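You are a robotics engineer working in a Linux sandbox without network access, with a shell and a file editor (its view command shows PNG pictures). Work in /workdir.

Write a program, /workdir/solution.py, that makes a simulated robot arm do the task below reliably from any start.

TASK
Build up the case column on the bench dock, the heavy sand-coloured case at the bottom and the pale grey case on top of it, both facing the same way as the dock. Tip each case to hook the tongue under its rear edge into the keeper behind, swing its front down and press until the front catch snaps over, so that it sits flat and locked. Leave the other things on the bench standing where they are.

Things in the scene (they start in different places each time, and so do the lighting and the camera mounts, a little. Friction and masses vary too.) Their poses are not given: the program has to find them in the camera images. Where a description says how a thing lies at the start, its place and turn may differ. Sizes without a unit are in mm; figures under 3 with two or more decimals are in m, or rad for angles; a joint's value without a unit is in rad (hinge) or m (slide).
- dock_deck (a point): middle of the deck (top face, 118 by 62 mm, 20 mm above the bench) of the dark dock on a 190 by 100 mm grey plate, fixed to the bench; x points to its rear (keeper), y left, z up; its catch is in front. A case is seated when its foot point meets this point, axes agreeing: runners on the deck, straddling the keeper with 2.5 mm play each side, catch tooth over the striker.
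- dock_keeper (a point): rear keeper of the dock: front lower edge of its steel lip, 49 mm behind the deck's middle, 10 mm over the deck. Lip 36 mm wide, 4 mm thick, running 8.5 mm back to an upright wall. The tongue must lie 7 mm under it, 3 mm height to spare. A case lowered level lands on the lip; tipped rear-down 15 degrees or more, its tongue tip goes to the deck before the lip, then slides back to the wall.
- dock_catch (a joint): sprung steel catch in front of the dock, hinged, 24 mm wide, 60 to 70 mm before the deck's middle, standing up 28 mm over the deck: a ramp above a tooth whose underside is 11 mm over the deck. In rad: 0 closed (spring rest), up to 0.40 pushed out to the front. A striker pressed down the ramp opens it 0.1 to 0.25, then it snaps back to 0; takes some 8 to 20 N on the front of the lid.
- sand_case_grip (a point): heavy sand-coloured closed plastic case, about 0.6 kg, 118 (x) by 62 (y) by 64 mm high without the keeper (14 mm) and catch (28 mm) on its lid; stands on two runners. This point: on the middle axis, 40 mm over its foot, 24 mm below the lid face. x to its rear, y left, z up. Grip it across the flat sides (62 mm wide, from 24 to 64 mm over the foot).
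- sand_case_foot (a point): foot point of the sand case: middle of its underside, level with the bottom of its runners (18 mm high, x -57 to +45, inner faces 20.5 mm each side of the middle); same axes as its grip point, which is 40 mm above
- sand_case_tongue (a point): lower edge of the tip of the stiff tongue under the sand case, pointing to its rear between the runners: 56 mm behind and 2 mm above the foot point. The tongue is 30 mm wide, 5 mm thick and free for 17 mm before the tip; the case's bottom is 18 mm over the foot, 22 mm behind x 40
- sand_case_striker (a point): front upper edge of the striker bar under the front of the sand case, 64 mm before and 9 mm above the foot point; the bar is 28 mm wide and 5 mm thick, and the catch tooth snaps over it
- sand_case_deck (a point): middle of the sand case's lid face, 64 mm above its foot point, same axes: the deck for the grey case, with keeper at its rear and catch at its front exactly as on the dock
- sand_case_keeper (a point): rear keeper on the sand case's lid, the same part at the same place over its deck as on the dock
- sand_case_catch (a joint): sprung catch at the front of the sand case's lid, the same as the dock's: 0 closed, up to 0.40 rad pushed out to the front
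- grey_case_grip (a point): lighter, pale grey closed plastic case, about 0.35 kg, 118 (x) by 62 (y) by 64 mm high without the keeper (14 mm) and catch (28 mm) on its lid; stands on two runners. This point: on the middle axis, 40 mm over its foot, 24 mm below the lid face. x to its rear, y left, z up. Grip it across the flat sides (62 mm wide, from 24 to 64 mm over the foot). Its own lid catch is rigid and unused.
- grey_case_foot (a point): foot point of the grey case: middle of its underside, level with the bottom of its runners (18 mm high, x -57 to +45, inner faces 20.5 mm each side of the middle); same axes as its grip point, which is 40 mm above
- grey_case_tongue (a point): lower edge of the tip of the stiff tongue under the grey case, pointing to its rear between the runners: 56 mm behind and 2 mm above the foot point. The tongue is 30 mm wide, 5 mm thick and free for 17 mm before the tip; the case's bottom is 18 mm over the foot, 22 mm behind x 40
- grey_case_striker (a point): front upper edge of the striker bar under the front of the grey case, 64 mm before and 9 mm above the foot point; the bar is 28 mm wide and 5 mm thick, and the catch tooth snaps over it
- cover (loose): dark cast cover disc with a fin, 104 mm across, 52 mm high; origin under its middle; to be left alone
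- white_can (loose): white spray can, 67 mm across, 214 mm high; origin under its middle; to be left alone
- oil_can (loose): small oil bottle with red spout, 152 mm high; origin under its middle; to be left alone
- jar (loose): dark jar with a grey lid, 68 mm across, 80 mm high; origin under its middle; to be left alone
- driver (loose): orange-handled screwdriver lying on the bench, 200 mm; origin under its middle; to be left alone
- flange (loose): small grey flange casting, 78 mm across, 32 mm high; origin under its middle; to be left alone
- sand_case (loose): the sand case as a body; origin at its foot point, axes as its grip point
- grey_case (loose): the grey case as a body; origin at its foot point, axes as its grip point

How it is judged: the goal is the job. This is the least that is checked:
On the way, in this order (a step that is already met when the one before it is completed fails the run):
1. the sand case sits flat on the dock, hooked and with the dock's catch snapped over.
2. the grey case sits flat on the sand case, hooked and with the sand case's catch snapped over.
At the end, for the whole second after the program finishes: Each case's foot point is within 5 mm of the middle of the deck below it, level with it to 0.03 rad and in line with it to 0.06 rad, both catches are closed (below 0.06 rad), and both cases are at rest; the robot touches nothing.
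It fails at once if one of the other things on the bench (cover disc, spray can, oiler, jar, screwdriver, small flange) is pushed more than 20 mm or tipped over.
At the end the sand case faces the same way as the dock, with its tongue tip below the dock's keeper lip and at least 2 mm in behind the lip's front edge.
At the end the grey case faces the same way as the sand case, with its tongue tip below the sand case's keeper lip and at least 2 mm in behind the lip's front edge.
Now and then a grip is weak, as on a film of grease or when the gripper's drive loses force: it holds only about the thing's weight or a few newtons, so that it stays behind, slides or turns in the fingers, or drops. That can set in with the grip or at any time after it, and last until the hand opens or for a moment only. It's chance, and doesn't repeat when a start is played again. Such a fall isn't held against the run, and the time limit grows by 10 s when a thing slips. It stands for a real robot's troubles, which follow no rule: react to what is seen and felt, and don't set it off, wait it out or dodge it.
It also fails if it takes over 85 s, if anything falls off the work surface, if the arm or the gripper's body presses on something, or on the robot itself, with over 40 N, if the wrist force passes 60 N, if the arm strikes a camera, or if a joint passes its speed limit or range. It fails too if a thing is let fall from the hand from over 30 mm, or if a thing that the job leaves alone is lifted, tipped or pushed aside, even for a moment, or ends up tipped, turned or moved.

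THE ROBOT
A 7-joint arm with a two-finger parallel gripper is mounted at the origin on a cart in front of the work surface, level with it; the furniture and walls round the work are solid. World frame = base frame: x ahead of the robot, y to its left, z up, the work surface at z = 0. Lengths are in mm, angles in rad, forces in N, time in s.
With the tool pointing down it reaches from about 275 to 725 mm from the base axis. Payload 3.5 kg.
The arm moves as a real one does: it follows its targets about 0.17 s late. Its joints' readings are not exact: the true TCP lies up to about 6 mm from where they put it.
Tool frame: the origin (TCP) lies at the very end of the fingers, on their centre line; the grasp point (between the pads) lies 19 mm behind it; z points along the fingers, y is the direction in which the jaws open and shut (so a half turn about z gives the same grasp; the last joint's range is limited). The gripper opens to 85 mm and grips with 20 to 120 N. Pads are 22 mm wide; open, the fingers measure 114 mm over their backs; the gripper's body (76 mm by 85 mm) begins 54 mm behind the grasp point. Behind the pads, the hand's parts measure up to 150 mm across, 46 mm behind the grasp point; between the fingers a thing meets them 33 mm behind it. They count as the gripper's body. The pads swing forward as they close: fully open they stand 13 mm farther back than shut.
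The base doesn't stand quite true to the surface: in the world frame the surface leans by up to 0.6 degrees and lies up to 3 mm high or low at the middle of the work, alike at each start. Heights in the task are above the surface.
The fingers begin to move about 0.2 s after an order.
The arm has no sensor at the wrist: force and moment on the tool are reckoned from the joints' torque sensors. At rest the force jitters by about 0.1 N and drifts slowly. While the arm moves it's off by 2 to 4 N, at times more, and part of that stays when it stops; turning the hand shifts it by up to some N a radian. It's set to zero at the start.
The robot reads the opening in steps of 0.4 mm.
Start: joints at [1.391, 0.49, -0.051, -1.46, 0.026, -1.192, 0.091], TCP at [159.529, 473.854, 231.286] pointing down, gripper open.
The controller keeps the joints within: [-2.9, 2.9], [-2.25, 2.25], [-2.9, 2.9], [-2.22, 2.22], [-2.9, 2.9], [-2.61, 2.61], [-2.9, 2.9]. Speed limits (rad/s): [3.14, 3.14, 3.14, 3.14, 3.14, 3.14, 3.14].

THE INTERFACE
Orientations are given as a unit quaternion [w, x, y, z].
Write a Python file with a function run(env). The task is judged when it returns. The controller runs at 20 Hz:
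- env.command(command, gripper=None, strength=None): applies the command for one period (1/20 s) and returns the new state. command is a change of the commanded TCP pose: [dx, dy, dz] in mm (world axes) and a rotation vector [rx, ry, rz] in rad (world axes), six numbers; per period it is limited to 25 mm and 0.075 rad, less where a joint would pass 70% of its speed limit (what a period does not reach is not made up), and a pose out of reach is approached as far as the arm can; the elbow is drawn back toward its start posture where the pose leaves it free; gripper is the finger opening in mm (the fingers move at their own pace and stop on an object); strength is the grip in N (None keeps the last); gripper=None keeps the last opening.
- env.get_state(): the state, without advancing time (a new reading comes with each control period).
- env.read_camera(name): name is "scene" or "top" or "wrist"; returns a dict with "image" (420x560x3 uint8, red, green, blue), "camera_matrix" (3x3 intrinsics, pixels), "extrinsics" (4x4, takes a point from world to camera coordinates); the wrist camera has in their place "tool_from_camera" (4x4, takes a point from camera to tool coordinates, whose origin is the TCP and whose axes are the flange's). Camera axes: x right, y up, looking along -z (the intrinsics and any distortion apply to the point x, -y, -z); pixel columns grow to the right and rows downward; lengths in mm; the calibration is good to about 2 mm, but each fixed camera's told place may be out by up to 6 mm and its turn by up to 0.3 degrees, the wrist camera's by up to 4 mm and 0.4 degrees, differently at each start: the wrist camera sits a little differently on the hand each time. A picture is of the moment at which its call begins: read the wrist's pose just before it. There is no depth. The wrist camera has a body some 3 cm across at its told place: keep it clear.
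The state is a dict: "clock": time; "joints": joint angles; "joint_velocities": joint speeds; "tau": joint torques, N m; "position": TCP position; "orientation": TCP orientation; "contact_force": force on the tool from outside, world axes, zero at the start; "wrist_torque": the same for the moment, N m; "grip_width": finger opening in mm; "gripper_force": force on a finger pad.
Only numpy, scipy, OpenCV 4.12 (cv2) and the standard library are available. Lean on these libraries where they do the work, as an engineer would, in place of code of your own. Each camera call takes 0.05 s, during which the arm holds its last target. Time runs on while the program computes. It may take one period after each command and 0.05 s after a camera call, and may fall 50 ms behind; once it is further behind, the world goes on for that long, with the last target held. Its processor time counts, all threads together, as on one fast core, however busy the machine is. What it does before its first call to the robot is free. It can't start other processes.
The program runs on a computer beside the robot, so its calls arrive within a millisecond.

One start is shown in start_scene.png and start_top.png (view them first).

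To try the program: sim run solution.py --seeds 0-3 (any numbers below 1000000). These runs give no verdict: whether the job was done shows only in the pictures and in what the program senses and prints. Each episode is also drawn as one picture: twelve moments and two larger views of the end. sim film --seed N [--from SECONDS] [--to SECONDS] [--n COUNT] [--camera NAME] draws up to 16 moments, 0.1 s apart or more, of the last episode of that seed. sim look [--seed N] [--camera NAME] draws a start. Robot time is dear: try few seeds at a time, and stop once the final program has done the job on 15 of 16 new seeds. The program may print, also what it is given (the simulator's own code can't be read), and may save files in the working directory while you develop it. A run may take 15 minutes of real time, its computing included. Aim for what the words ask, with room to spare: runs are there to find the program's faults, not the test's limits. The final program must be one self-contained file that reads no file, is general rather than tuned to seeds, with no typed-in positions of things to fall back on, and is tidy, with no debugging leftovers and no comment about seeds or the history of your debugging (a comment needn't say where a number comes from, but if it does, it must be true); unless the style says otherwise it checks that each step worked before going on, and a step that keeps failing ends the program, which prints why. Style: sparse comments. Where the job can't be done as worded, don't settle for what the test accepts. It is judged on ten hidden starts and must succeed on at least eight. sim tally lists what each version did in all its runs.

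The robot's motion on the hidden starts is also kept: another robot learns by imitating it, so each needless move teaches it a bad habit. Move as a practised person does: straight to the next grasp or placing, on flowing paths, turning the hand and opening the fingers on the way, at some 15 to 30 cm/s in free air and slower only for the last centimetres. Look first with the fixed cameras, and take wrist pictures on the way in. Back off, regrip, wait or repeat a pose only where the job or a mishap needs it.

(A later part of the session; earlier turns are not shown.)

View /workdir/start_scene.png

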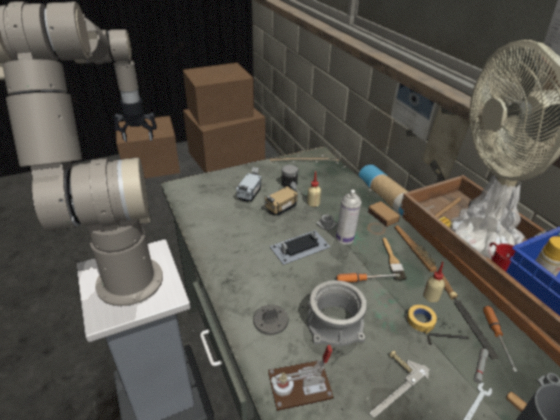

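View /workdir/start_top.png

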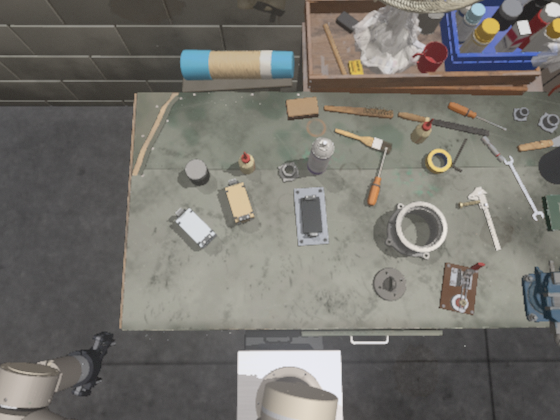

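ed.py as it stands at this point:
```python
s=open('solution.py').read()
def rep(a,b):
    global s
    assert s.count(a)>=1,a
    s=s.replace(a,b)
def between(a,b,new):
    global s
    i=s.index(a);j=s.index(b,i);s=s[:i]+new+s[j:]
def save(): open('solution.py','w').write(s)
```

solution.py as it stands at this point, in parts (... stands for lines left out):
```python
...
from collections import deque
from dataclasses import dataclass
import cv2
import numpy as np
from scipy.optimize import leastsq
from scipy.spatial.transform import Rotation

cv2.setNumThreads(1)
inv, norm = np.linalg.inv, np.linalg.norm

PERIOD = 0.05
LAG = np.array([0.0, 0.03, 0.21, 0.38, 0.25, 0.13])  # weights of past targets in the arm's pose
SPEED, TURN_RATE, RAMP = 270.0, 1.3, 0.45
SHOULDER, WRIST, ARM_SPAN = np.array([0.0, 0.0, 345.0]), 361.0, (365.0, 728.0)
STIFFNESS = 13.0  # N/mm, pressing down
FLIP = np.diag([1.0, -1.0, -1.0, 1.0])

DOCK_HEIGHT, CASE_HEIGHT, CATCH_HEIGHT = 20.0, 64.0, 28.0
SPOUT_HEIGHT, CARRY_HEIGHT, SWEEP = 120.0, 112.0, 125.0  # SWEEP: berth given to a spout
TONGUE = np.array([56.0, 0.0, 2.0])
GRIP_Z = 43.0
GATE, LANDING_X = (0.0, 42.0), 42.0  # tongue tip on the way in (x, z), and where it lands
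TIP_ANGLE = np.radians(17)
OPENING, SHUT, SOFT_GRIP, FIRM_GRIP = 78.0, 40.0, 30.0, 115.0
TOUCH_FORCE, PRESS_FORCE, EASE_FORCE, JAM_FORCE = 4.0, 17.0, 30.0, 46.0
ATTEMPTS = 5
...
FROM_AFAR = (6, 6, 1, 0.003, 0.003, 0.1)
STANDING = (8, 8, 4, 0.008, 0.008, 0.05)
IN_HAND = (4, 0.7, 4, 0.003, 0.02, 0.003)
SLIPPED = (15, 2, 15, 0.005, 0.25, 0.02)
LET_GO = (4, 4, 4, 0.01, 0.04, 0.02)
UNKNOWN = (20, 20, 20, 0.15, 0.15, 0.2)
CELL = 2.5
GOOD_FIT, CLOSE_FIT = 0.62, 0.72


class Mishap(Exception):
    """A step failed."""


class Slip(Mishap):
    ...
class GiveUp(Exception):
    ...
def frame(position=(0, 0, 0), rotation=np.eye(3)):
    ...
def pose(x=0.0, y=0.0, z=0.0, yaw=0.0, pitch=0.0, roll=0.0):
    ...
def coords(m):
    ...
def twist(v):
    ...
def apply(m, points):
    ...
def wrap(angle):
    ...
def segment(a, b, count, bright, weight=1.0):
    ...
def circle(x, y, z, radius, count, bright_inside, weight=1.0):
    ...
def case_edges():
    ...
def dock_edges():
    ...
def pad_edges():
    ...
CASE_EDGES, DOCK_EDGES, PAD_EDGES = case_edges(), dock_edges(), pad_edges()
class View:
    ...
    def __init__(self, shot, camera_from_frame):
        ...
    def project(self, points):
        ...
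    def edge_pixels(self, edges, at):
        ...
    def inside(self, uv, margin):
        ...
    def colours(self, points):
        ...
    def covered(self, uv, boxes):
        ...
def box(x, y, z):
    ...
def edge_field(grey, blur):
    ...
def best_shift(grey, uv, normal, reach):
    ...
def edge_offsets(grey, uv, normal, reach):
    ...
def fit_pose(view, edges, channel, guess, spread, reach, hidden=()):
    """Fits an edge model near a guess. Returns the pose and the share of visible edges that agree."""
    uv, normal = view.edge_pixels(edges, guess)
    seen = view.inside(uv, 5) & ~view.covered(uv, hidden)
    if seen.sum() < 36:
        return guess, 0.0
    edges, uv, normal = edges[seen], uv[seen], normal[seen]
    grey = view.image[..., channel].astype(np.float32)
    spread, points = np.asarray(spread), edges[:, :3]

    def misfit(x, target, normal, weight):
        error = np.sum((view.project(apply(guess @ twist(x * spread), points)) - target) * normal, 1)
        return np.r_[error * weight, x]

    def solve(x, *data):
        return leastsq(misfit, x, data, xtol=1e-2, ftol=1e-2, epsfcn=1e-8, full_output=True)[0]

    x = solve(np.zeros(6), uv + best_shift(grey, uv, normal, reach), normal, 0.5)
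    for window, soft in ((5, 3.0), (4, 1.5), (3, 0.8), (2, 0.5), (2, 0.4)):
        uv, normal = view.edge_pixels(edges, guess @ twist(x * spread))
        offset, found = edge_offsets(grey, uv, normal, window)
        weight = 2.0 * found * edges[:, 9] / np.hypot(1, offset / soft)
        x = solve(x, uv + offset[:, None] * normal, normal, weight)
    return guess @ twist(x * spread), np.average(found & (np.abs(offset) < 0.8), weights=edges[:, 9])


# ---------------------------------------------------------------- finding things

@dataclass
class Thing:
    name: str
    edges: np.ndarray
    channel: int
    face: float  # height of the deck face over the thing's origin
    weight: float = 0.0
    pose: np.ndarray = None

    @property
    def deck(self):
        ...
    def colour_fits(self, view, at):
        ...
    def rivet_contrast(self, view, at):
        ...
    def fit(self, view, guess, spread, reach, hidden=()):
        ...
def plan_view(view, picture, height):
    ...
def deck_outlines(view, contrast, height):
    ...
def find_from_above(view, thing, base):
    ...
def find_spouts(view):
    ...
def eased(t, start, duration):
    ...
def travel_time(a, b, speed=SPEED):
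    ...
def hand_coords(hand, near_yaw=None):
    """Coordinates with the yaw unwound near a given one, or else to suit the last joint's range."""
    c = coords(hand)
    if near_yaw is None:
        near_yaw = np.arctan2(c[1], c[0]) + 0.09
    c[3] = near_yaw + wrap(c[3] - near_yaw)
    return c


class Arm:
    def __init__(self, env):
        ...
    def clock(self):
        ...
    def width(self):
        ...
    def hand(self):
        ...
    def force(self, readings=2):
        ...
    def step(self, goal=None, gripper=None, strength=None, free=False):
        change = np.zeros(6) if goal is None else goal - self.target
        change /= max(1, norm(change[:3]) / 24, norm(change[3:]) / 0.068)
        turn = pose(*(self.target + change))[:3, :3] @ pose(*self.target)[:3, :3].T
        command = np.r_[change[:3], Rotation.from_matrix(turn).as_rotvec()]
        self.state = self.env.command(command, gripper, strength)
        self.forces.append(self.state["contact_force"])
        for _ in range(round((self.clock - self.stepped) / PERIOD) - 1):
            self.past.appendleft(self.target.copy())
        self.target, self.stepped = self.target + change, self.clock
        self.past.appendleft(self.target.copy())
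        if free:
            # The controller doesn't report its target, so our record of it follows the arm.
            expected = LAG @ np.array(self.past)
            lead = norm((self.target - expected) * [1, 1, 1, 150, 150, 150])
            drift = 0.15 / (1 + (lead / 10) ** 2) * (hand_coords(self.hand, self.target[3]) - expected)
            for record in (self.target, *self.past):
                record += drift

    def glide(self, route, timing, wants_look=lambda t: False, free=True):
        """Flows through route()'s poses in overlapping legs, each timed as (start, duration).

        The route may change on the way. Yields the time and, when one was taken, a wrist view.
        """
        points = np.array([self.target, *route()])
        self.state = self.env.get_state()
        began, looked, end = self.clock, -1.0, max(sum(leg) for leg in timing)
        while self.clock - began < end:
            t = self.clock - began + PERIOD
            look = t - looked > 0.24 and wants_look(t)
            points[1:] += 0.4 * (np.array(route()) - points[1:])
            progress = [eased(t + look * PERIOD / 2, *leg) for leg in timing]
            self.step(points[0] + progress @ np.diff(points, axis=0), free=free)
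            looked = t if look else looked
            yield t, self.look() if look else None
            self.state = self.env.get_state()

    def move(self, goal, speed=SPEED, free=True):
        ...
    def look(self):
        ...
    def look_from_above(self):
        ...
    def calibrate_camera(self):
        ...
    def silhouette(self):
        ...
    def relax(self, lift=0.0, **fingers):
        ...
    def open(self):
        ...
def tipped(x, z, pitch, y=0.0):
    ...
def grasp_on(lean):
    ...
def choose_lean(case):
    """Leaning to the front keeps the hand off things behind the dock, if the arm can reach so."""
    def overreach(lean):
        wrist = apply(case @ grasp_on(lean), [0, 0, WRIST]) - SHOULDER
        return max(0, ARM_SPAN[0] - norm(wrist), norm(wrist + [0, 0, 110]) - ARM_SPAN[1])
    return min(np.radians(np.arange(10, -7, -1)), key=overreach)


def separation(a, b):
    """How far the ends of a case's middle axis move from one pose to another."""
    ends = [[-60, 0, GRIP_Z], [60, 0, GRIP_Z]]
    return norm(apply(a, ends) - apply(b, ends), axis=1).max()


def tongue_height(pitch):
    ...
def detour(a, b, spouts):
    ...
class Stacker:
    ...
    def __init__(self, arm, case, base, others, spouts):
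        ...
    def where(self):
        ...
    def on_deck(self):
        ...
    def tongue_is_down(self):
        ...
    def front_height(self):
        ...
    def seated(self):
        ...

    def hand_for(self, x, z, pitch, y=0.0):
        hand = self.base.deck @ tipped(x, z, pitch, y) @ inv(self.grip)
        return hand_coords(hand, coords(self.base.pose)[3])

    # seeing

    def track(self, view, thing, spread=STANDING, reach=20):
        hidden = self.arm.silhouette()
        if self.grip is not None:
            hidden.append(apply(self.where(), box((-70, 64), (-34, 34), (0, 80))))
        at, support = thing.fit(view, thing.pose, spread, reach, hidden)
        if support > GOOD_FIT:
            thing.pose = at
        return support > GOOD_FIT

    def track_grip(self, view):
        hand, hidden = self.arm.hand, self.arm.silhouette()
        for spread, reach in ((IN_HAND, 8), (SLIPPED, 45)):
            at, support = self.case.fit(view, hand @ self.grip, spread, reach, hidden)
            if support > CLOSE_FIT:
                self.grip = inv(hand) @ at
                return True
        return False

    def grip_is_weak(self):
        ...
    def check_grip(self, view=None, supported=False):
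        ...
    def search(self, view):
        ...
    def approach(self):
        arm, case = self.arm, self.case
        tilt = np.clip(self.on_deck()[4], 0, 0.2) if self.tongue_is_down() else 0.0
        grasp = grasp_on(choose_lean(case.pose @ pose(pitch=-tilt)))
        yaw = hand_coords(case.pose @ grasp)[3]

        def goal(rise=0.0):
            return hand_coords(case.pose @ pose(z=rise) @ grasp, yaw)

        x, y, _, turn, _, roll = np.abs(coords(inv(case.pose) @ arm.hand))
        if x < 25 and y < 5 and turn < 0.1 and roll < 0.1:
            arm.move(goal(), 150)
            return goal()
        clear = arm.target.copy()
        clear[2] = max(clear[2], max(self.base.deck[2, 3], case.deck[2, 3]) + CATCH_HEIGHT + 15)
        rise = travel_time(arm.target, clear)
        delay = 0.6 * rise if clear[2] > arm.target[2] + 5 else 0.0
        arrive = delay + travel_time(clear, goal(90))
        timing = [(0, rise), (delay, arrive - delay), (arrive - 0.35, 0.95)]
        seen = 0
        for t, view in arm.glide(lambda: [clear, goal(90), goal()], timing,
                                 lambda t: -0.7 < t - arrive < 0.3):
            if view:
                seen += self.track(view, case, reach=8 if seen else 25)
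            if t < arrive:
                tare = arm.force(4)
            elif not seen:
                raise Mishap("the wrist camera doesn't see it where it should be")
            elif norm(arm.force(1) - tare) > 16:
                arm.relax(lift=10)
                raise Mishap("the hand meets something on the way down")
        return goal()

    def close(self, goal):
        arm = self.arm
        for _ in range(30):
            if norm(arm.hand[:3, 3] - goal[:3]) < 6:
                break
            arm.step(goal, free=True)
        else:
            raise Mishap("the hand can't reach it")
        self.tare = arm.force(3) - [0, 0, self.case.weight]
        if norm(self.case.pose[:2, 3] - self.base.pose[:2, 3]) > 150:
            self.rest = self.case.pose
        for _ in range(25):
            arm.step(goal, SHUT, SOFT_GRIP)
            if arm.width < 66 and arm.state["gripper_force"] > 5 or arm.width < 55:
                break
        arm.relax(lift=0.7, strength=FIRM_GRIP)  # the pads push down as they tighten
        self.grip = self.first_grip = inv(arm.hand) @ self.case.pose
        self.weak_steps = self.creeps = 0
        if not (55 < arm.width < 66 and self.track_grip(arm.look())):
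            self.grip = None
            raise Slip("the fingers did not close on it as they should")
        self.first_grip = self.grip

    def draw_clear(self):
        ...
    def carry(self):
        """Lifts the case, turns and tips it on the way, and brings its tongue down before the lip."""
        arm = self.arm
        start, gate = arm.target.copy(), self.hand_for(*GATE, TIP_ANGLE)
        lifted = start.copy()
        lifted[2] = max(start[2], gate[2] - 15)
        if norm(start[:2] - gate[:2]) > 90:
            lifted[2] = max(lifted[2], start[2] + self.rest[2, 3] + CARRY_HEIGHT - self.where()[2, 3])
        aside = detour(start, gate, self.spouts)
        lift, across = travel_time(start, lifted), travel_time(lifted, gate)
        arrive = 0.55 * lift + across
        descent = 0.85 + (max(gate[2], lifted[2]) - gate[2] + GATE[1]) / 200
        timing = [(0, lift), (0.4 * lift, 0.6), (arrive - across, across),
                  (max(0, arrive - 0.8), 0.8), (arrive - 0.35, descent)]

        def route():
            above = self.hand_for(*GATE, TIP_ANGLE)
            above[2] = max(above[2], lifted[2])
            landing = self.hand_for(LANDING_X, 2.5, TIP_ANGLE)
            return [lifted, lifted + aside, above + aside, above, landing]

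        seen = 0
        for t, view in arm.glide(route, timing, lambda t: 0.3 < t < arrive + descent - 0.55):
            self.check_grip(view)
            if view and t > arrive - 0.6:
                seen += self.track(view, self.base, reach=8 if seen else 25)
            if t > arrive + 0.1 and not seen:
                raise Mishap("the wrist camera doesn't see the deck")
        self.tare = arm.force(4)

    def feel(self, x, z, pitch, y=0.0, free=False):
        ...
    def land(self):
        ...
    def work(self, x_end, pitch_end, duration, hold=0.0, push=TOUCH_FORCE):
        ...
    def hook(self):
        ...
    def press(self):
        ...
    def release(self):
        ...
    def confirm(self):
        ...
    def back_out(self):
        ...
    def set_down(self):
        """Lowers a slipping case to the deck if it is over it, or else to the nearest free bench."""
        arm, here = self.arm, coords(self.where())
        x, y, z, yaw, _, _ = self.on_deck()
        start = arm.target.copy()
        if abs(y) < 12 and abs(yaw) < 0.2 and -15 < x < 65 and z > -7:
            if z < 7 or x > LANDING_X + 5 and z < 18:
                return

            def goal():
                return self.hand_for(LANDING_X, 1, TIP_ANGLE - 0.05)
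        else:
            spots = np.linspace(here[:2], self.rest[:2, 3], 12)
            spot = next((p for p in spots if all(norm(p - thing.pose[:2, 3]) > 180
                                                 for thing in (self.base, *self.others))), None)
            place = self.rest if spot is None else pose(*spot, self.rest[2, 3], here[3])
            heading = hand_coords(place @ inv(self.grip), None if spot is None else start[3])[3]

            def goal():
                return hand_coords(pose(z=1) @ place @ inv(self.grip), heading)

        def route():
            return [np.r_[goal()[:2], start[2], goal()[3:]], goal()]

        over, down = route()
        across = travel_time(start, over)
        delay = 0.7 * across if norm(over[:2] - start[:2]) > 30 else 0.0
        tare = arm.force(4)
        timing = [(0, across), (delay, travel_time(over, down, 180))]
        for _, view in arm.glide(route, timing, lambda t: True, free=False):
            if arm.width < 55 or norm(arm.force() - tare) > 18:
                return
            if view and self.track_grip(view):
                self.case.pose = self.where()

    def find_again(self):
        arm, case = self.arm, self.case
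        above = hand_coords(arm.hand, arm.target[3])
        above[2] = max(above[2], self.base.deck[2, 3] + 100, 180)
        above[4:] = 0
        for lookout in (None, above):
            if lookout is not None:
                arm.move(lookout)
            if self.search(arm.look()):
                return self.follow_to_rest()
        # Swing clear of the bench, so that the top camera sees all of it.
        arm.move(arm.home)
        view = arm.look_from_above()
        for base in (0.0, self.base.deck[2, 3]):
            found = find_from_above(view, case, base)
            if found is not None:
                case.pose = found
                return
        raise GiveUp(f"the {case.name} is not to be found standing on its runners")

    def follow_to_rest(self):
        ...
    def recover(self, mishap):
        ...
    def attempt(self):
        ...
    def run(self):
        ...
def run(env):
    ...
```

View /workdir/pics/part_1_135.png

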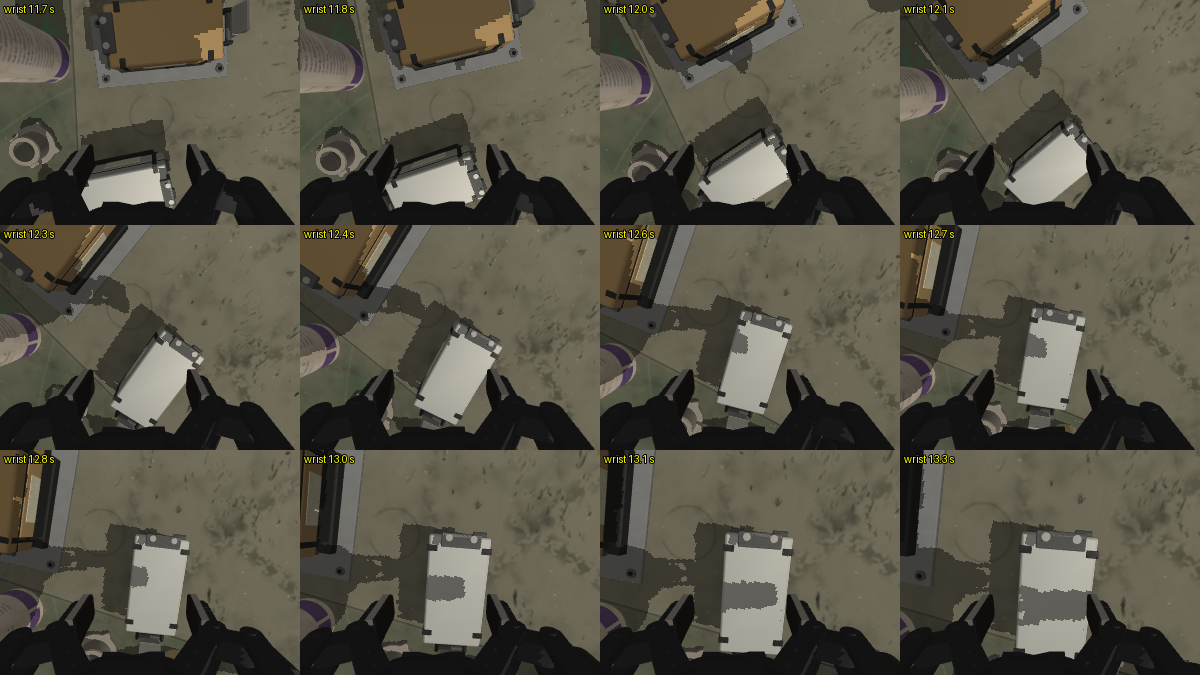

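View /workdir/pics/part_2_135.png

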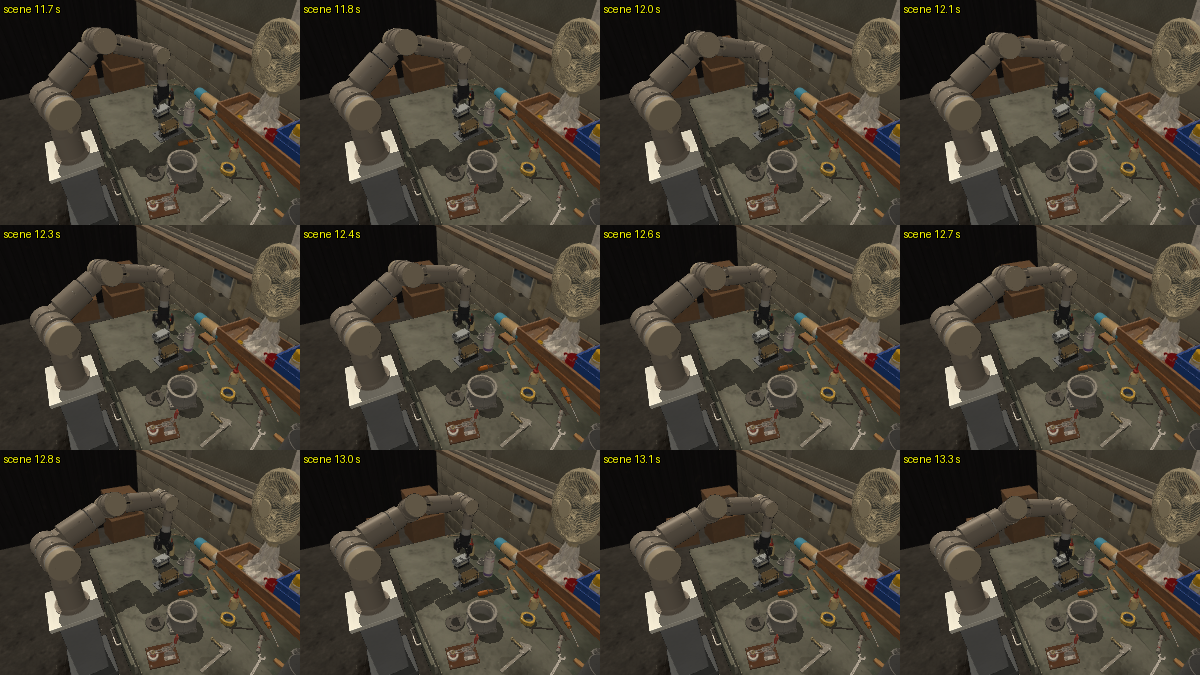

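```bash
cd /workdir; cat > ex2.py <<'E'
import sys,pickle;sys.path.insert(0,'/workdir')
import numpy as np, solution as S, dev
def run(env):
    np.set_printoptions(precision=2,suppress=True,linewidth=200)
    e=dev.Log(env);a=S.Arm(e);a.target[:3]=159.529,473.854,231.286;a.target[4:]=0
    def go(r,diff,lean,z=150):
        az=np.radians(35);g=np.array([r*np.cos(az),r*np.sin(az),z,az+np.radians(diff),-np.radians(lean),0]);a.move(g,free=False)
        for k in range(2):
            for _ in range(8):a.step()
            print(r,diff,lean,(S.hand_coords(a.hand,g[3])-g)*[1,1,1,57.3,57.3,57.3],a.state['joints'])
        if abs(a.state['joints'][6])>2.8: a.target=S.hand_coords(a.hand,g[3])
    go(640,-140,0);go(640,-170,0);go(640,-180,0);go(640,-188,0);go(640,-150,8);go(640,-175,8)
    go(520,-150,10);go(520,-185,10)
    go(640,140,0);go(640,175,0);go(640,185,0);go(640,193,0);go(640,150,8);go(640,185,8)
    pickle.dump(e.log,open('data/ex2.pkl','wb'))
E
sim run ex2.py --seeds 0 | grep -v drawn
```

```text
seed 0: ran (29.6 s)
  peaks (forces smoothed over 0.04 s; joint_speed as a share of its limit): {'wrist_N': 0.97, 'joint_speed': 0.58}
  printed:
    640 -140 0 [-0.31  0.33 -0.25 -0.03 -0.02 -0.03] [ 0.78  0.96 -0.21 -0.9   0.18 -1.3   2.44]
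    640 -140 0 [-0.02 -0.03  0.   -0.07 -0.   -0.  ] [ 0.76  0.94 -0.16 -0.92  0.14 -1.29  2.46]
    640 -170 0 [ 0.24 -0.15  0.5  -0.08  0.06 -0.03] [ 0.83  1.04 -0.4  -0.82  0.35 -1.33  2.89]
    640 -170 0 [-0.    0.01  0.02 -0.07  0.01 -0.  ] [ 0.83  1.04 -0.4  -0.82  0.35 -1.33  2.89]
    640 -180 0 [-0.21  0.47 -0.24  0.06 -0.01 -0.05] [ 0.88  1.24 -0.88 -0.69  0.83 -1.44  2.9 ]
    640 -180 0 [ 0.05  0.19  0.36  0.01  0.03 -0.02] [ 0.88  1.24 -0.88 -0.69  0.83 -1.44  2.9 ]
    640 -188 0 [-0.3   1.08 -0.33  0.28 -0.02 -0.  ] [ 0.85  1.42 -1.39 -0.63  1.34 -1.59  2.9 ]
    640 -188 0 [ 0.06  0.08  0.07  0.11  0.   -0.  ] [ 0.85  1.42 -1.39 -0.63  1.34 -1.59  2.9 ]
    640 -150 8 [-0.23 -2.79 -2.34 -0.22 -0.3  -0.11] [ 0.83  1.36 -1.   -0.44  0.88 -1.65  2.47]
    640 -150 8 [-0.38 -3.07 -2.46 -0.23 -0.33 -0.13] [ 0.83  1.32 -0.85 -0.46  0.73 -1.62  2.5 ]
    640 -175 8 [-0.31 -0.72 -0.63  0.07 -0.07 -0.02] [ 0.78  1.37 -0.99 -0.39  0.93 -1.69  2.9 ]
    640 -175 8 [-0.04 -0.42 -0.07  0.08 -0.01  0.01] [ 0.78  1.37 -0.99 -0.39  0.93 -1.69  2.9 ]
    520 -150 10 [-0.84  0.6  -0.54  0.02 -0.04 -0.06] [ 1.05  1.11 -0.81 -1.03  0.62 -1.39  2.38]
    520 -150 10 [-0.15 -0.23 -0.31 -0.03 -0.04 -0.01] [ 1.03  1.05 -0.69 -1.06  0.51 -1.36  2.43]
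    520 -185 10 [ 0.07 -0.04  0.13  0.01  0.03 -0.05] [ 0.97  1.14 -0.87 -0.97  0.76 -1.48  2.89]
    520 -185 10 [-0.05 -0.03 -0.31  0.   -0.03  0.01] [ 0.97  1.15 -0.87 -0.97  0.76 -1.48  2.89]
    640 140 0 [ 0.07 -0.48 -0.03 -0.04  0.01  0.05] [ 0.46  0.76  0.45 -1.21 -0.32 -1.24 -2.15]
    640 140 0 [ 0.01  0.   -0.07 -0.   -0.    0.  ] [ 0.49  0.76  0.41 -1.19 -0.29 -1.24 -2.17]
    640 175 0 [-0.16 -0.04 -0.15 -0.03 -0.04  0.  ] [ 0.46  0.76  0.45 -1.21 -0.32 -1.24 -2.76]
    640 175 0 [-0.09 -0.18 -0.03 -0.01 -0.03  0.01] [ 0.46  0.76  0.45 -1.21 -0.32 -1.24 -2.76]
    640 185 0 [ 0.14  0.14 -0.   -0.03  0.03  0.01] [ 0.38  0.74  0.58 -1.27 -0.4  -1.24 -2.87]
    640 185 0 [ 0.    0.   -0.12 -0.   -0.01  0.  ] [ 0.38  0.74  0.58 -1.27 -0.4  -1.24 -2.87]
    640 193 0 [ 0.1   0.08  0.36 -0.03  0.02  0.03] [ 0.22  0.72  0.84 -1.39 -0.54 -1.27 -2.89]
    640 193 0 [0.07 0.04 0.32 0.   0.02 0.02] [ 0.22  0.72  0.84 -1.39 -0.54 -1.27 -2.89]
    640 150 8 [-0.21  0.03 -0.16  0.03 -0.01 -0.  ] [ 0.38  0.85  0.61 -1.02 -0.36 -1.48 -2.34]
    640 150 8 [-0.15  0.01 -0.28  0.01 -0.03 -0.02] [ 0.4   0.86  0.56 -0.99 -0.32 -1.49 -2.37]
    640 185 8 [-0.11  0.07 -0.41 -0.04 -0.03 -0.03] [ 0.39  0.87  0.68 -1.03 -0.47 -1.53 -2.87]
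    640 185 8 [-0.05 -0.07 -0.23 -0.01 -0.02 -0.02] [ 0.39  0.87  0.69 -1.03 -0.47 -1.53 -2.87]
1 run
```

```bash
cd /workdir; python3 - <<'E'
from ed import *
rep("near_yaw = np.arctan2(c[1], c[0]) + 0.09","near_yaw = np.arctan2(c[1], c[0]) + YAW_MIDDLE")
rep("(365.0, 728.0)","(365.0, 712.0)\nYAW_MIDDLE = 0.24  # middle of the hand's range of headings, from the line out from the base")
between("    def overreach(lean):","def separation(",'''    def cost(lean):
        wrist = apply(case @ grasp_on(lean), [0, 0, WRIST]) - SHOULDER
        overreach = max(0, ARM_SPAN[0] - norm(wrist), norm(wrist + [0, 0, 110]) - ARM_SPAN[1])
        return overreach - 2 * np.degrees(lean)
    return min(np.radians(np.arange(-4, 11)), key=cost)


''')
between("            lead = norm(","            for record in",'''            error = hand_coords(self.hand, self.target[3]) - expected
            lead = norm((self.target - expected) * LEVER)
            gross = error - np.clip(error, -4 / LEVER, 4 / LEVER)
            drift = 0.15 / (1 + (lead / 10) ** 2) * error + 0.3 * gross
''')
rep("FLIP = np","LEVER = np.array([1, 1, 1, 150, 150, 150])  # makes turns comparable with shifts\nFLIP = np")
between("    def glide(","    def move(",'''    def glide(self, route, timing, looks=(), free=True):
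        """Flows through route()'s poses in overlapping legs, each timed as (start, duration).

        The route may change on the way. Yields the time and, at the times in looks, a wrist view.
        """
        points, looks = np.array([self.target, *route()]), sorted(looks)
        self.state = self.env.get_state()
        began, end = self.clock, max(sum(leg) for leg in timing)
        while self.clock - began < end:
            t = self.clock - began + PERIOD
            look = bool(looks) and looks[0] <= t
            looks = [due for due in looks if due > t]
            points[1:] += 0.4 * (np.array(route()) - points[1:])
            # A picture holds the target for a period, so the step before it leads a little.
            progress = [eased(t + look * PERIOD / 2, *leg) for leg in timing]
            self.step(points[0] + progress @ np.diff(points, axis=0), free=free)
            yield t, self.look() if look else None
            self.state = self.env.get_state()

''')
rep('''    pose: np.ndarray = None
''','''    pose: np.ndarray = None
    seen_close: bool = False
''')
between("    def track(self","    def track_grip(",'''    def track(self, view, thing, spread=STANDING, reach=25):
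        hidden = self.arm.silhouette()
        if self.grip is not None:
            hidden.append(apply(self.where(), box((-70, 64), (-34, 34), (0, 80))))
        at, support = thing.fit(view, thing.pose, spread, reach, hidden)
        # A picture blurred by the motion still betters the top camera's.
        if support > (GOOD_FIT if thing.seen_close else ROUGH_FIT):
            thing.pose = at
        thing.seen_close |= support > GOOD_FIT
        return support > GOOD_FIT

''')
rep("GOOD_FIT, CLOSE_FIT = 0.62, 0.72","ROUGH_FIT, GOOD_FIT, CLOSE_FIT = 0.38, 0.62, 0.72")
between("        x, y, _, turn, _, roll = np.abs","    def close(",'''        def lined_up():
            x, y, _, turn, _, roll = np.abs(coords(inv(case.pose) @ arm.hand))
            return x < 25 and y < 5.5 and turn < 0.1 and roll < 0.1

        if lined_up():
            arm.move(goal(), 150)
            return goal()
        clear = arm.target.copy()
        clear[2] = max(clear[2], max(self.base.deck[2, 3], case.deck[2, 3]) + CATCH_HEIGHT + 15)
        rise = travel_time(arm.target, clear)
        delay = 0.6 * rise if clear[2] > arm.target[2] + 5 else 0.0
        arrive = delay + travel_time(clear, goal(90))
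        timing = [(0, rise), (delay, arrive - delay), (arrive - 0.3, 0.95)]
        looks = arrive + np.array([-0.5, -0.2, 0.05, 0.3])
        seen, tare = False, arm.force()
        for t, view in arm.glide(lambda: [clear, goal(90), goal()], timing, looks):
            if view:
                seen |= self.track(view, case)
            if t < arrive + 0.15:
                tare = arm.force(4)
            elif not seen or not lined_up() or norm(arm.force(1) - tare) > 16:
                arm.relax(lift=10)
                raise Mishap("the fingers can't get round it" if seen else "it isn't where it was")
        return goal()

''')
between("        seen = 0\n        for t, view in arm.glide(route, timing","        self.tare = arm.force(4)\n\n    def feel",'''        looks = [*np.arange(0.45, arrive - 0.55, 0.6), *arrive + np.arange(-0.2, descent - 0.6, 0.25)]
        seen = False
        for t, view in arm.glide(route, timing, looks):
            self.check_grip(view)
            if view and t > arrive - 0.6:
                seen |= self.track(view, self.base, reach=8 if seen else 25)
            if t > arrive + 0.4 and not seen:
                raise Mishap("the wrist camera doesn't see the deck")
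''')
rep("arm.glide(route, timing, lambda t: True, free=False)","arm.glide(route, timing, np.arange(0, 4, 0.25), free=False)")
rep("                case.pose = found\n","                case.pose, case.seen_close = found, False\n")
save()
d=open('dev.py').read()
d=d.replace("    key='%d'","    finally: dump(e)\ndef dump(e):\n    key='%d'")
open('dev.py','w').write(d)
E
for s in 135 190 8 143; do sim run dev.py --seeds $s | grep -v 'drawn\|1 run' & done; wait
```

```text
seed 135: ran (23.67 s, 0.07 s of it while the program computed)
  peaks (forces smoothed over 0.04 s; joint_speed as a share of its limit): {'wrist_N': 14.89, 'joint_speed': 0.37}
  printed:
    close    3.30 [-27.4 420.3 -25.7  85.7   1.    0.6] F [ 0.8  2.  16.3] lvl 0.0 grip [ -2.4   1.  -26.4   0.1  10.1   0.3] q [ 0.4   0.87  0.09 -1.44  0.11 -0.79 -1.24]
    land     7.05 [42.2 -0.5 -0.3 -0.  17.  -0. ] F [-0.3  0.8  6.1] lvl -0.3
    hook     7.75 [55.1 -0.1 -0.1 -0.  16.9 -0. ] F [-0.4 -2.1  5.2] lvl -0.3
    press    9.20 [56.4  0.1  1.4  0.  -0.3  0. ] F [-0.5  0.9 18.5] lvl -0.3
    confirm  9.55 [56.1 -0.5  1.3 -0.1 -0.4  0.2] F [-0.5 -0.4  7.6] lvl -0.3
    close    14.10 [  14.4  179.6  -82.6 -173.2    0.7    0.6] F [ 0.4  0.4 19.6] lvl 0.0 grip [  0.3   0.5 -24.6  -0.    7.1   0.1] q [-0.09  1.04  0.68 -1.1  -0.6  -1.32 -2.82]
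    land     18.90 [42.2 -0.8 -0.4 -0.1 17.  -0.1] F [-1.7  0.1  5.7] lvl -0.4
    hook     19.60 [55.2 -0.4 -0.3 -0.1 16.9 -0. ] F [-2.1 -0.2  6.1] lvl -0.4
    press    21.05 [56.  -0.4  1.5 -0.1 -0.1 -0.1] F [-0.7  1.9 19.7] lvl -0.4
    confirm  21.40 [55.8 -0.5  1.3 -0.3 -0.   0. ] F [-1.4  0.3  2.2] lvl -0.4
    both cases are latched
    log 189130
seed 190: ran (21.9 s)
  peaks (forces smoothed over 0.04 s; joint_speed as a share of its limit): {'wrist_N': 18.34, 'joint_speed': 0.47}
  printed:
    close    3.50 [-10.7 447.  -22.1 -70.   -0.5  -0.4] F [-1.4  1.6  8.2] lvl 0.0 grip [ -3.8   0.3 -23.8   0.1  10.3  -0. ] q [ 0.97  1.01 -0.34 -1.4   0.15 -0.83  1.81]
    land     7.65 [41.6 -1.   0.8 -0.  17.1 -0.1] F [-3.1  1.   9. ] lvl 0.8
    hook     8.35 [55.2  0.2  1.1 -0.  16.8  0. ] F [-1.8 -0.7  8.1] lvl 0.8
    press    9.80 [55.8 -0.7  2.6  0.1 -0.   0. ] F [-2.1  1.4 20.8] lvl 0.8
    confirm  10.15 [55.5 -0.5  2.5  0.2 -0.1  0.3] F [0.9 1.2 6.7] lvl 0.8
    close    13.60 [187.2 363.8 -83.9 106.5   0.8   0.2] F [-0.8 -1.6  6.6] lvl 0.0 grip [ -1.7   0.8 -23.4  -0.   10.    0.2] q [-0.06  1.12  0.55 -0.85 -0.35 -1.3  -1.62]
    land     17.15 [42.6 -1.3  0.9 -0.1 17.  -0.1] F [-1.8  1.4  5.1] lvl 0.9
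    hook     17.85 [54.9 -0.2  1.2 -0.  17.  -0. ] F [-2.5 -0.1  4.5] lvl 0.9
    press    19.35 [55.5 -1.6  2.6 -0.1 -0.2 -0.2] F [-1.7 -1.1 18.6] lvl 0.9
    confirm  19.70 [55.7 -1.8  2.6 -0.2 -0.2 -0.3] F [ 0.  -0.9  2.3] lvl 0.9
    both cases are latched
    log 188593
seed 143: ran (27.75 s)
  peaks (forces smoothed over 0.04 s; joint_speed as a share of its limit): {'wrist_N': 20.55, 'joint_speed': 0.55}
  printed:
    close    3.80 [ -41.6  112.8  -22.2 -156.6   -0.1    0.8] F [-0.3 -0.4  7.4] lvl 0.0 grip [ -1.3   0.4 -25.1   0.   10.1   0. ] q [ 0.02  0.86  0.31 -1.48 -0.26 -1.03 -2.85]
    sand case, at 4.2 s: the grip has gone weak
    set_down 4.90 [ -46.3  120.   -11.8 -156.6   -0.2   -0.1] F [-0.6  0.5 -0.6] lvl 0.0
    find_again 5.30 [ -43.7  120.5  -22.3 -156.7   -0.3    0.9] F [-1.2  0.4  7.1] lvl 0.0
    close    6.05 [ -42.9  120.7  -22.3 -156.7   -0.1    0.9] F [ 0.6 -0.2  6.8] lvl 0.0 grip [ -2.4   0.4 -24.9  -0.1  10.1   0. ] q [ 0.02  0.85  0.32 -1.48 -0.27 -1.03 -2.83]
    land     11.15 [42.6 -0.4  0.7 -0.1 16.9 -0. ] F [-0.1 -0.5  8.1] lvl 0.7
    hook     11.85 [55.  -0.   1.1 -0.1 17.  -0. ] F [-0.3 -0.5  1.5] lvl 0.7
    press    13.35 [57.2  0.1  2.8  0.  -0.2  0.1] F [-2.4  3.6 26.6] lvl 0.7
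    confirm  13.70 [56.7 -0.1  2.8 -0.  -0.   0.1] F [-1.5 -0.8  4.5] lvl 0.7
    close    17.45 [-267.9  435.   -84.   110.9    0.7   -0.8] F [-2.4 -0.2 14.4] lvl 0.0 grip [ -3.4   0.8 -23.3  -0.   10.2   0.4] q [ 0.74  0.7   0.13 -1.85  0.05 -0.48 -0.85]
    grey case, at 17.7 s: the grip has gone weak
    set_down 18.05 [-265.8  436.3  -84.6  110.9    0.4   -1.1] F [-0.6 -0.9  5. ] lvl 0.0
    find_again 18.45 [-268.7  435.6  -84.   111.     0.6   -0.2] F [ 0.1 -0.4  3.1] lvl 0.0
    close    19.20 [-268.5  435.6  -83.9  111.     0.7   -0.2] F [-1.3  0.4  6.3] lvl 0.0 grip [ -3.1   0.5 -24.1  -0.   10.2   0.1] q [ 0.77  0.72  0.07 -1.8   0.15 -0.53 -0.94]
    land     23.00 [42.3 -0.3  0.3 -0.  17.  -0. ] F [-0.1  0.9  5.9] lvl 0.3
    hook     23.70 [54.8 -0.2  0.4 -0.  17.   0. ] F [0.1 0.6 3.4] lvl 0.3
    press    25.20 [56.6 -0.   2.4 -0.  -0.1  0. ] F [-1.6  2.2 23.7] lvl 0.3
    confirm  25.55 [56.4 -0.3  2.4 -0.1  0.1 -0. ] F [2.4 0.5 5.4] lvl 0.3
    both cases are latched
    log 193518
seed 8: ran (23.65 s)
  peaks (forces smoothed over 0.04 s; joint_speed as a share of its limit): {'wrist_N': 24.35, 'joint_speed': 0.52}
  printed:
    close    3.10 [ 17.1 196.  -21.9 -40.5  -0.   -0.9] F [-0.5  3.1 10.8] lvl 0.0 grip [ -3.6   0.4 -24.4   0.1  10.2   0. ] q [ 0.97  0.89 -0.37 -1.73  0.22 -0.52  1.08]
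    land     6.30 [42.7  0.2  0.3 -0.1 16.9 -0. ] F [-1.2  1.   6.7] lvl 0.3
    hook     7.00 [55.7  0.5  0.5  0.1 16.9  0. ] F [-2.2  1.3  9.7] lvl 0.3
    press    8.45 [57.3 -0.   2.2 -0.  -0.2  0. ] F [-0.6  4.  18.1] lvl 0.3
    confirm  8.80 [57.2  0.1  2.1  0.  -0.2  0.1] F [-0.4  0.7  6.1] lvl 0.3
    close    12.90 [ 107.8  124.9  -80.7 -156.8    0.5    0.4] F [0.3 4.7 8.1] lvl 0.0 grip [ -1.8   0.4 -24.9   0.   10.   -0. ] q [ 0.44  1.33 -0.3  -0.58  0.24 -1.43  2.86]
    grey case, at 13.2 s: the grip has gone weak
    set_down 13.50 [ 108.1  126.2  -82.3 -157.     0.6    0.2] F [-0.4  1.6  6.8] lvl 0.0
    find_again 13.90 [ 107.6  124.8  -80.6 -157.1    0.3    0.5] F [0.1 3.1 3.5] lvl 0.0
    close    14.65 [ 108.2  124.8  -80.6 -157.2    0.5    0.5] F [-0.   0.8  0.5] lvl 0.0 grip [ -1.8   0.4 -24.8  -0.1   9.1  -0. ] q [ 0.44  1.32 -0.31 -0.62  0.26 -1.39  2.85]
    land     18.95 [42.1 -0.   0.2  0.1 17.  -0. ] F [-3.3  0.4  9.7] lvl 0.2
    hook     19.65 [55.4 -0.5  0.3 -0.  16.8 -0. ] F [-3.4  0.5 10.2] lvl 0.2
    press    21.10 [57.1  0.3  2.3  0.1 -0.2 -0. ] F [-3.4  0.2 17. ] lvl 0.2
    confirm  21.45 [57.2  0.5  2.2  0.2 -0.1 -0.2] F [-1.   0.3  2.9] lvl 0.2
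    both cases are latched
    log 194246
```

```bash
cd /workdir; python3 - <<'E'
import pickle
for k,a,b in(('193518',3.7,6),('193518',17.4,18.3),('194246',12.8,13.8)):
    log,_,_=pickle.load(open(f'data/run_{k}.pkl','rb'));print([round(s['gripper_force']) for s,*_ in log if a<s['clock']<b])
E
cat > drop.py <<'E'
import sys,os;sys.path.insert(0,'/workdir')
import numpy as np, solution as S, dev
# lets go of each case once, a set share of the way through its carry; tugs at each after it is latched
def make(when):
    def run(env):
        st={'t':None,'done':set(),'open':False}
        class E(dev.Log):
            def command(s,c,gripper=None,strength=None):
                now=s.env.get_state()
                if st['t'] and st['t'](now): st['t']=None;st['open']=now['clock'];gripper=66;print('DROP',now['clock'],now['position'].round())
                elif st['open'] and now['clock']>st['open']+.2: st['open']=False;gripper=gripper or 40
                return super().command(c,gripper,strength)
        carry=S.Stacker.carry;confirm=S.Stacker.confirm
        def c(self):
            if self.case.name not in st['done']:
                st['done'].add(self.case.name);d=when[self.case.name[0]]
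                st['t']=lambda s:np.linalg.norm(s['position'][:2]-S.apply(self.base.pose,[-45,0,0])[:2])<d
            return carry(self)
        def tug(self):
            confirm(self);a=self.arm;a.relax()
            for _ in range(8):a.step(gripper=40,strength=60)
            a.relax();[a.step() for _ in range(5)];f0=a.force(3)[2];p0=a.hand[2,3];g=a.target.copy();t=g.copy()
            for i in range(60):
                t[2]+=.2;a.step(t)
                if a.force()[2]-f0<-self.case.weight-12:break
            print('TUG rose %.1f mm at %.1f N'%(a.hand[2,3]-p0,a.force()[2]-f0));a.move(g,free=False);a.open()
        S.Stacker.carry=c;S.Stacker.confirm=tug
        dev.run(env,E)
    return run
E
for x in "a 230 230 10" "b 140 140 11" "c 70 70 12" "d 25 25 13"; do set -- $x; printf "import sys;sys.path.insert(0,'/workdir')\nimport drop\nrun=drop.make({'s':$2,'g':$3})\n" > drop_$1.py; (sim run drop_$1.py --seeds $4 | grep -v '1 run\|^    hook\|^    land' | cut -c1-130 > out_$1.txt) & done; wait; cat out_?.txt
```

```text
[35, 126, 128, 127, 127, 127, 127, 108, 101, 100, 100, 100, 100, 100, 100, 100, 100, 100, 100, 100, 100, 100, 100, 100, 0, 0, 0, 0, 0, 0, 0, 0, 0, 0, 0, 0, 0, 0, 0]
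[125, 124, 124, 42, 27, 25, 23, 22, 22, 22, 25, 26, 26, 27]
[36, 125, 127, 126, 46, 33, 31, 28, 26, 25, 26, 29, 30, 30, 30, 0]
seed 10: ran (36.18 s, 0.28 s of it while the program computed)
  peaks (forces smoothed over 0.04 s; joint_speed as a share of its limit): {'wrist_N': 26.88, 'joint_speed': 0.39}
  printed:
    close    3.60 [ 51.  290.  -24.7  57.5   1.   -0.1] F [-2.9  1.5 15.9] lvl 0.0 grip [ -4.1   0.8 -26.2  -0.   10.4   0.1] q [ 
    DROP 4.6 [589. 177. 134.]
    sand case, at 4.9 s: the grip has gone weak
    set_down 5.15 [ 32.6 129.1  83.2  25.4   9.4  -0.2] F [-0.2 -1.1  6. ] lvl 0.0
    find_again 6.58 [  9.3 100.4 -23.5   5.9   0.9  -0.7] F [0.9 1.  5.7] lvl 0.0
    close    8.43 [ 11.1 102.7 -21.9   5.9   0.4  -0.6] F [-4.1  3.8 32.8] lvl 0.0 grip [ -2.3   0.4 -24.6  -0.    9.9  -0.1] q [ 
    press    13.38 [57.4  0.9  1.7  0.2 -0.1  0.1] F [-0.8  3.2 23.5] lvl -0.1
    TUG rose 2.3 mm at -18.8 N
    confirm  16.08 [57.3  1.   1.7  0.1 -0.1  0.2] F [0.4 0.4 8.4] lvl -0.1
    close    20.58 [-301.2  295.4  -86.1 -171.3    0.7    0.7] F [-0.3  0.4  9.5] lvl 0.0 grip [ -2.7   0.8 -24.4  -0.2   9.9   0.
    DROP 22.5833 [399. 181. 154.]
    grey case, at 22.9 s: it has shifted in the fingers and can't be made out
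    set_down 23.13 [-125.9  183.2   42.8   81.     9.4   -0.4] F [-2.7  3.4  2.3] lvl 0.0
    find_again 23.68 [-105.5  134.5  -83.8   55.3    0.4   -0.5] F [-0.9  2.7  2.7] lvl 0.0
    close    25.63 [-106.2  136.8  -83.7   55.3    0.3   -0.4] F [-2.  -0.4 28.5] lvl 0.0 grip [ -2.7   0.6 -24.2   0.1  10.2   0.
    press    30.88 [57.   0.1  1.9 -0.  -0.2  0.1] F [-1.3  2.1 23.1] lvl -0.3
    TUG rose 4.3 mm at -15.4 N
    confirm  33.98 [56.9 -0.1  1.8 -0.1 -0.1 -0.1] F [ 0.8 -0.9  4.4] lvl -0.3
    both cases are latched
    log 190751
seed 10 drawn, picture: /workdir/pics/film_58_10.png
seed 11: ran (29.96 s, 1.51 s of it while the program computed)
  peaks (forces smoothed over 0.04 s; joint_speed as a share of its limit): {'wrist_N': 23.56, 'joint_speed': 0.42}
  printed:
    close    3.45 [-75.7 287.8 -22.4 -45.1  -0.4  -0.5] F [0.8 0.9 9. ] lvl 0.0 grip [ -3.6   0.2 -24.1   0.2  10.2  -0.1] q [ 0.8
    DROP 5.1 [496.  66. 134.]
    sand case, at 5.4 s: the grip has gone weak
    set_down 5.65 [-1.7 14.3 77.5 -3.7 15.4 -0.2] F [ 1.3 -2.1  7.6] lvl 0.0
    find_again 7.35 [-33.2  80.8 -22.3 -15.3   0.3  -0.6] F [ 1.  -2.2  5.8] lvl 0.0
    close    9.30 [-31.1  82.  -21.1 -15.2   0.1  -1. ] F [-2.7  5.8 29.5] lvl 0.0 grip [ -1.9   0.4 -22.4   0.1  10.2  -0. ] q [ 
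    press    14.15 [57.3  0.7  2.9  0.  -0.1  0. ] F [-0.1  2.  19. ] lvl 0.7
    TUG rose 2.3 mm at -20.1 N
    confirm  16.90 [57.3  0.7  3.   0.  -0.1 -0. ] F [-1.5  2.   6.6] lvl 0.7
    close    21.30 [ -46.5  233.1  -82.1 -179.1    0.6   -0.2] F [ 1.2  0.6 13. ] lvl 0.0 grip [ -2.1   0.6 -23.4  -0.1   9.8   0.
    DROP 23.4 [561.  48. 154.]
    grey case, at 23.6 s: it has shifted in the fingers and can't be made out
    set_down 23.90 [ -5.5 141.   48.4  69.2   9.4  -0.6] F [-1.2 -1.   1.9] lvl 0.0
    find_again 28.50 [ -5.5 141.   48.4  69.2   9.4  -0.6] F [-2.9  0.4  2.2] lvl 0.0
    stopped: the grey case is not to be found standing on its runners
    log 187654
seed 11 drawn, picture: /workdir/pics/film_56_11.png
seed 12: ran (13.52 s, 1.02 s of it while the program computed)
  peaks (forces smoothed over 0.04 s; joint_speed as a share of its limit): {'wrist_N': 8.85, 'joint_speed': 0.51}
  printed:
    close    4.05 [-22.1 366.6 -23.3 -91.3  -0.5   0.1] F [-1.3  0.2  8.5] lvl 0.0 grip [  0.9   0.  -26.1  -0.    5.2  -0.2] q [ 
    DROP 6.3 [513. -46. 136.]
    sand case, at 6.6 s: the grip has gone weak
    set_down 6.85 [ 9.3 -0.  62.8 -0.2 16.7 -0.1] F [-2.2  1.4  5.6] lvl 0.0
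    find_again 12.10 [ 9.3 -0.  62.8 -0.2 16.7 -0.1] F [-2.7 -1.8  5.1] lvl 0.0
    stopped: the sand case is not to be found standing on its runners
    log 189367
seed 12 drawn, picture: /workdir/pics/film_55_12.png
seed 13: ran (12.76 s, 1.06 s of it while the program computed)
  peaks (forces smoothed over 0.04 s; joint_speed as a share of its limit): {'wrist_N': 9.36, 'joint_speed': 0.45}
  printed:
    close    3.60 [101.6 235.3 -22.  -49.8  -0.4  -0.8] F [ 2.  -1.2  7. ] lvl 0.0 grip [ -3.9   0.  -25.4   0.1  10.2  -0.1] q [ 
    DROP 5.6 [454. -62. 137.]
    sand case, at 5.9 s: the grip has gone weak
    set_down 6.15 [20.9  1.  43.7  0.2 16.6  0.2] F [-2.1 -1.   7.1] lvl 0.0
    find_again 11.27 [20.9  1.  43.7  0.2 16.6  0.2] F [-2.6 -1.7  6.1] lvl 0.0
    stopped: the sand case is not to be found standing on its runners
    log 190191
seed 13 drawn, picture: /workdir/pics/film_57_13.png
```

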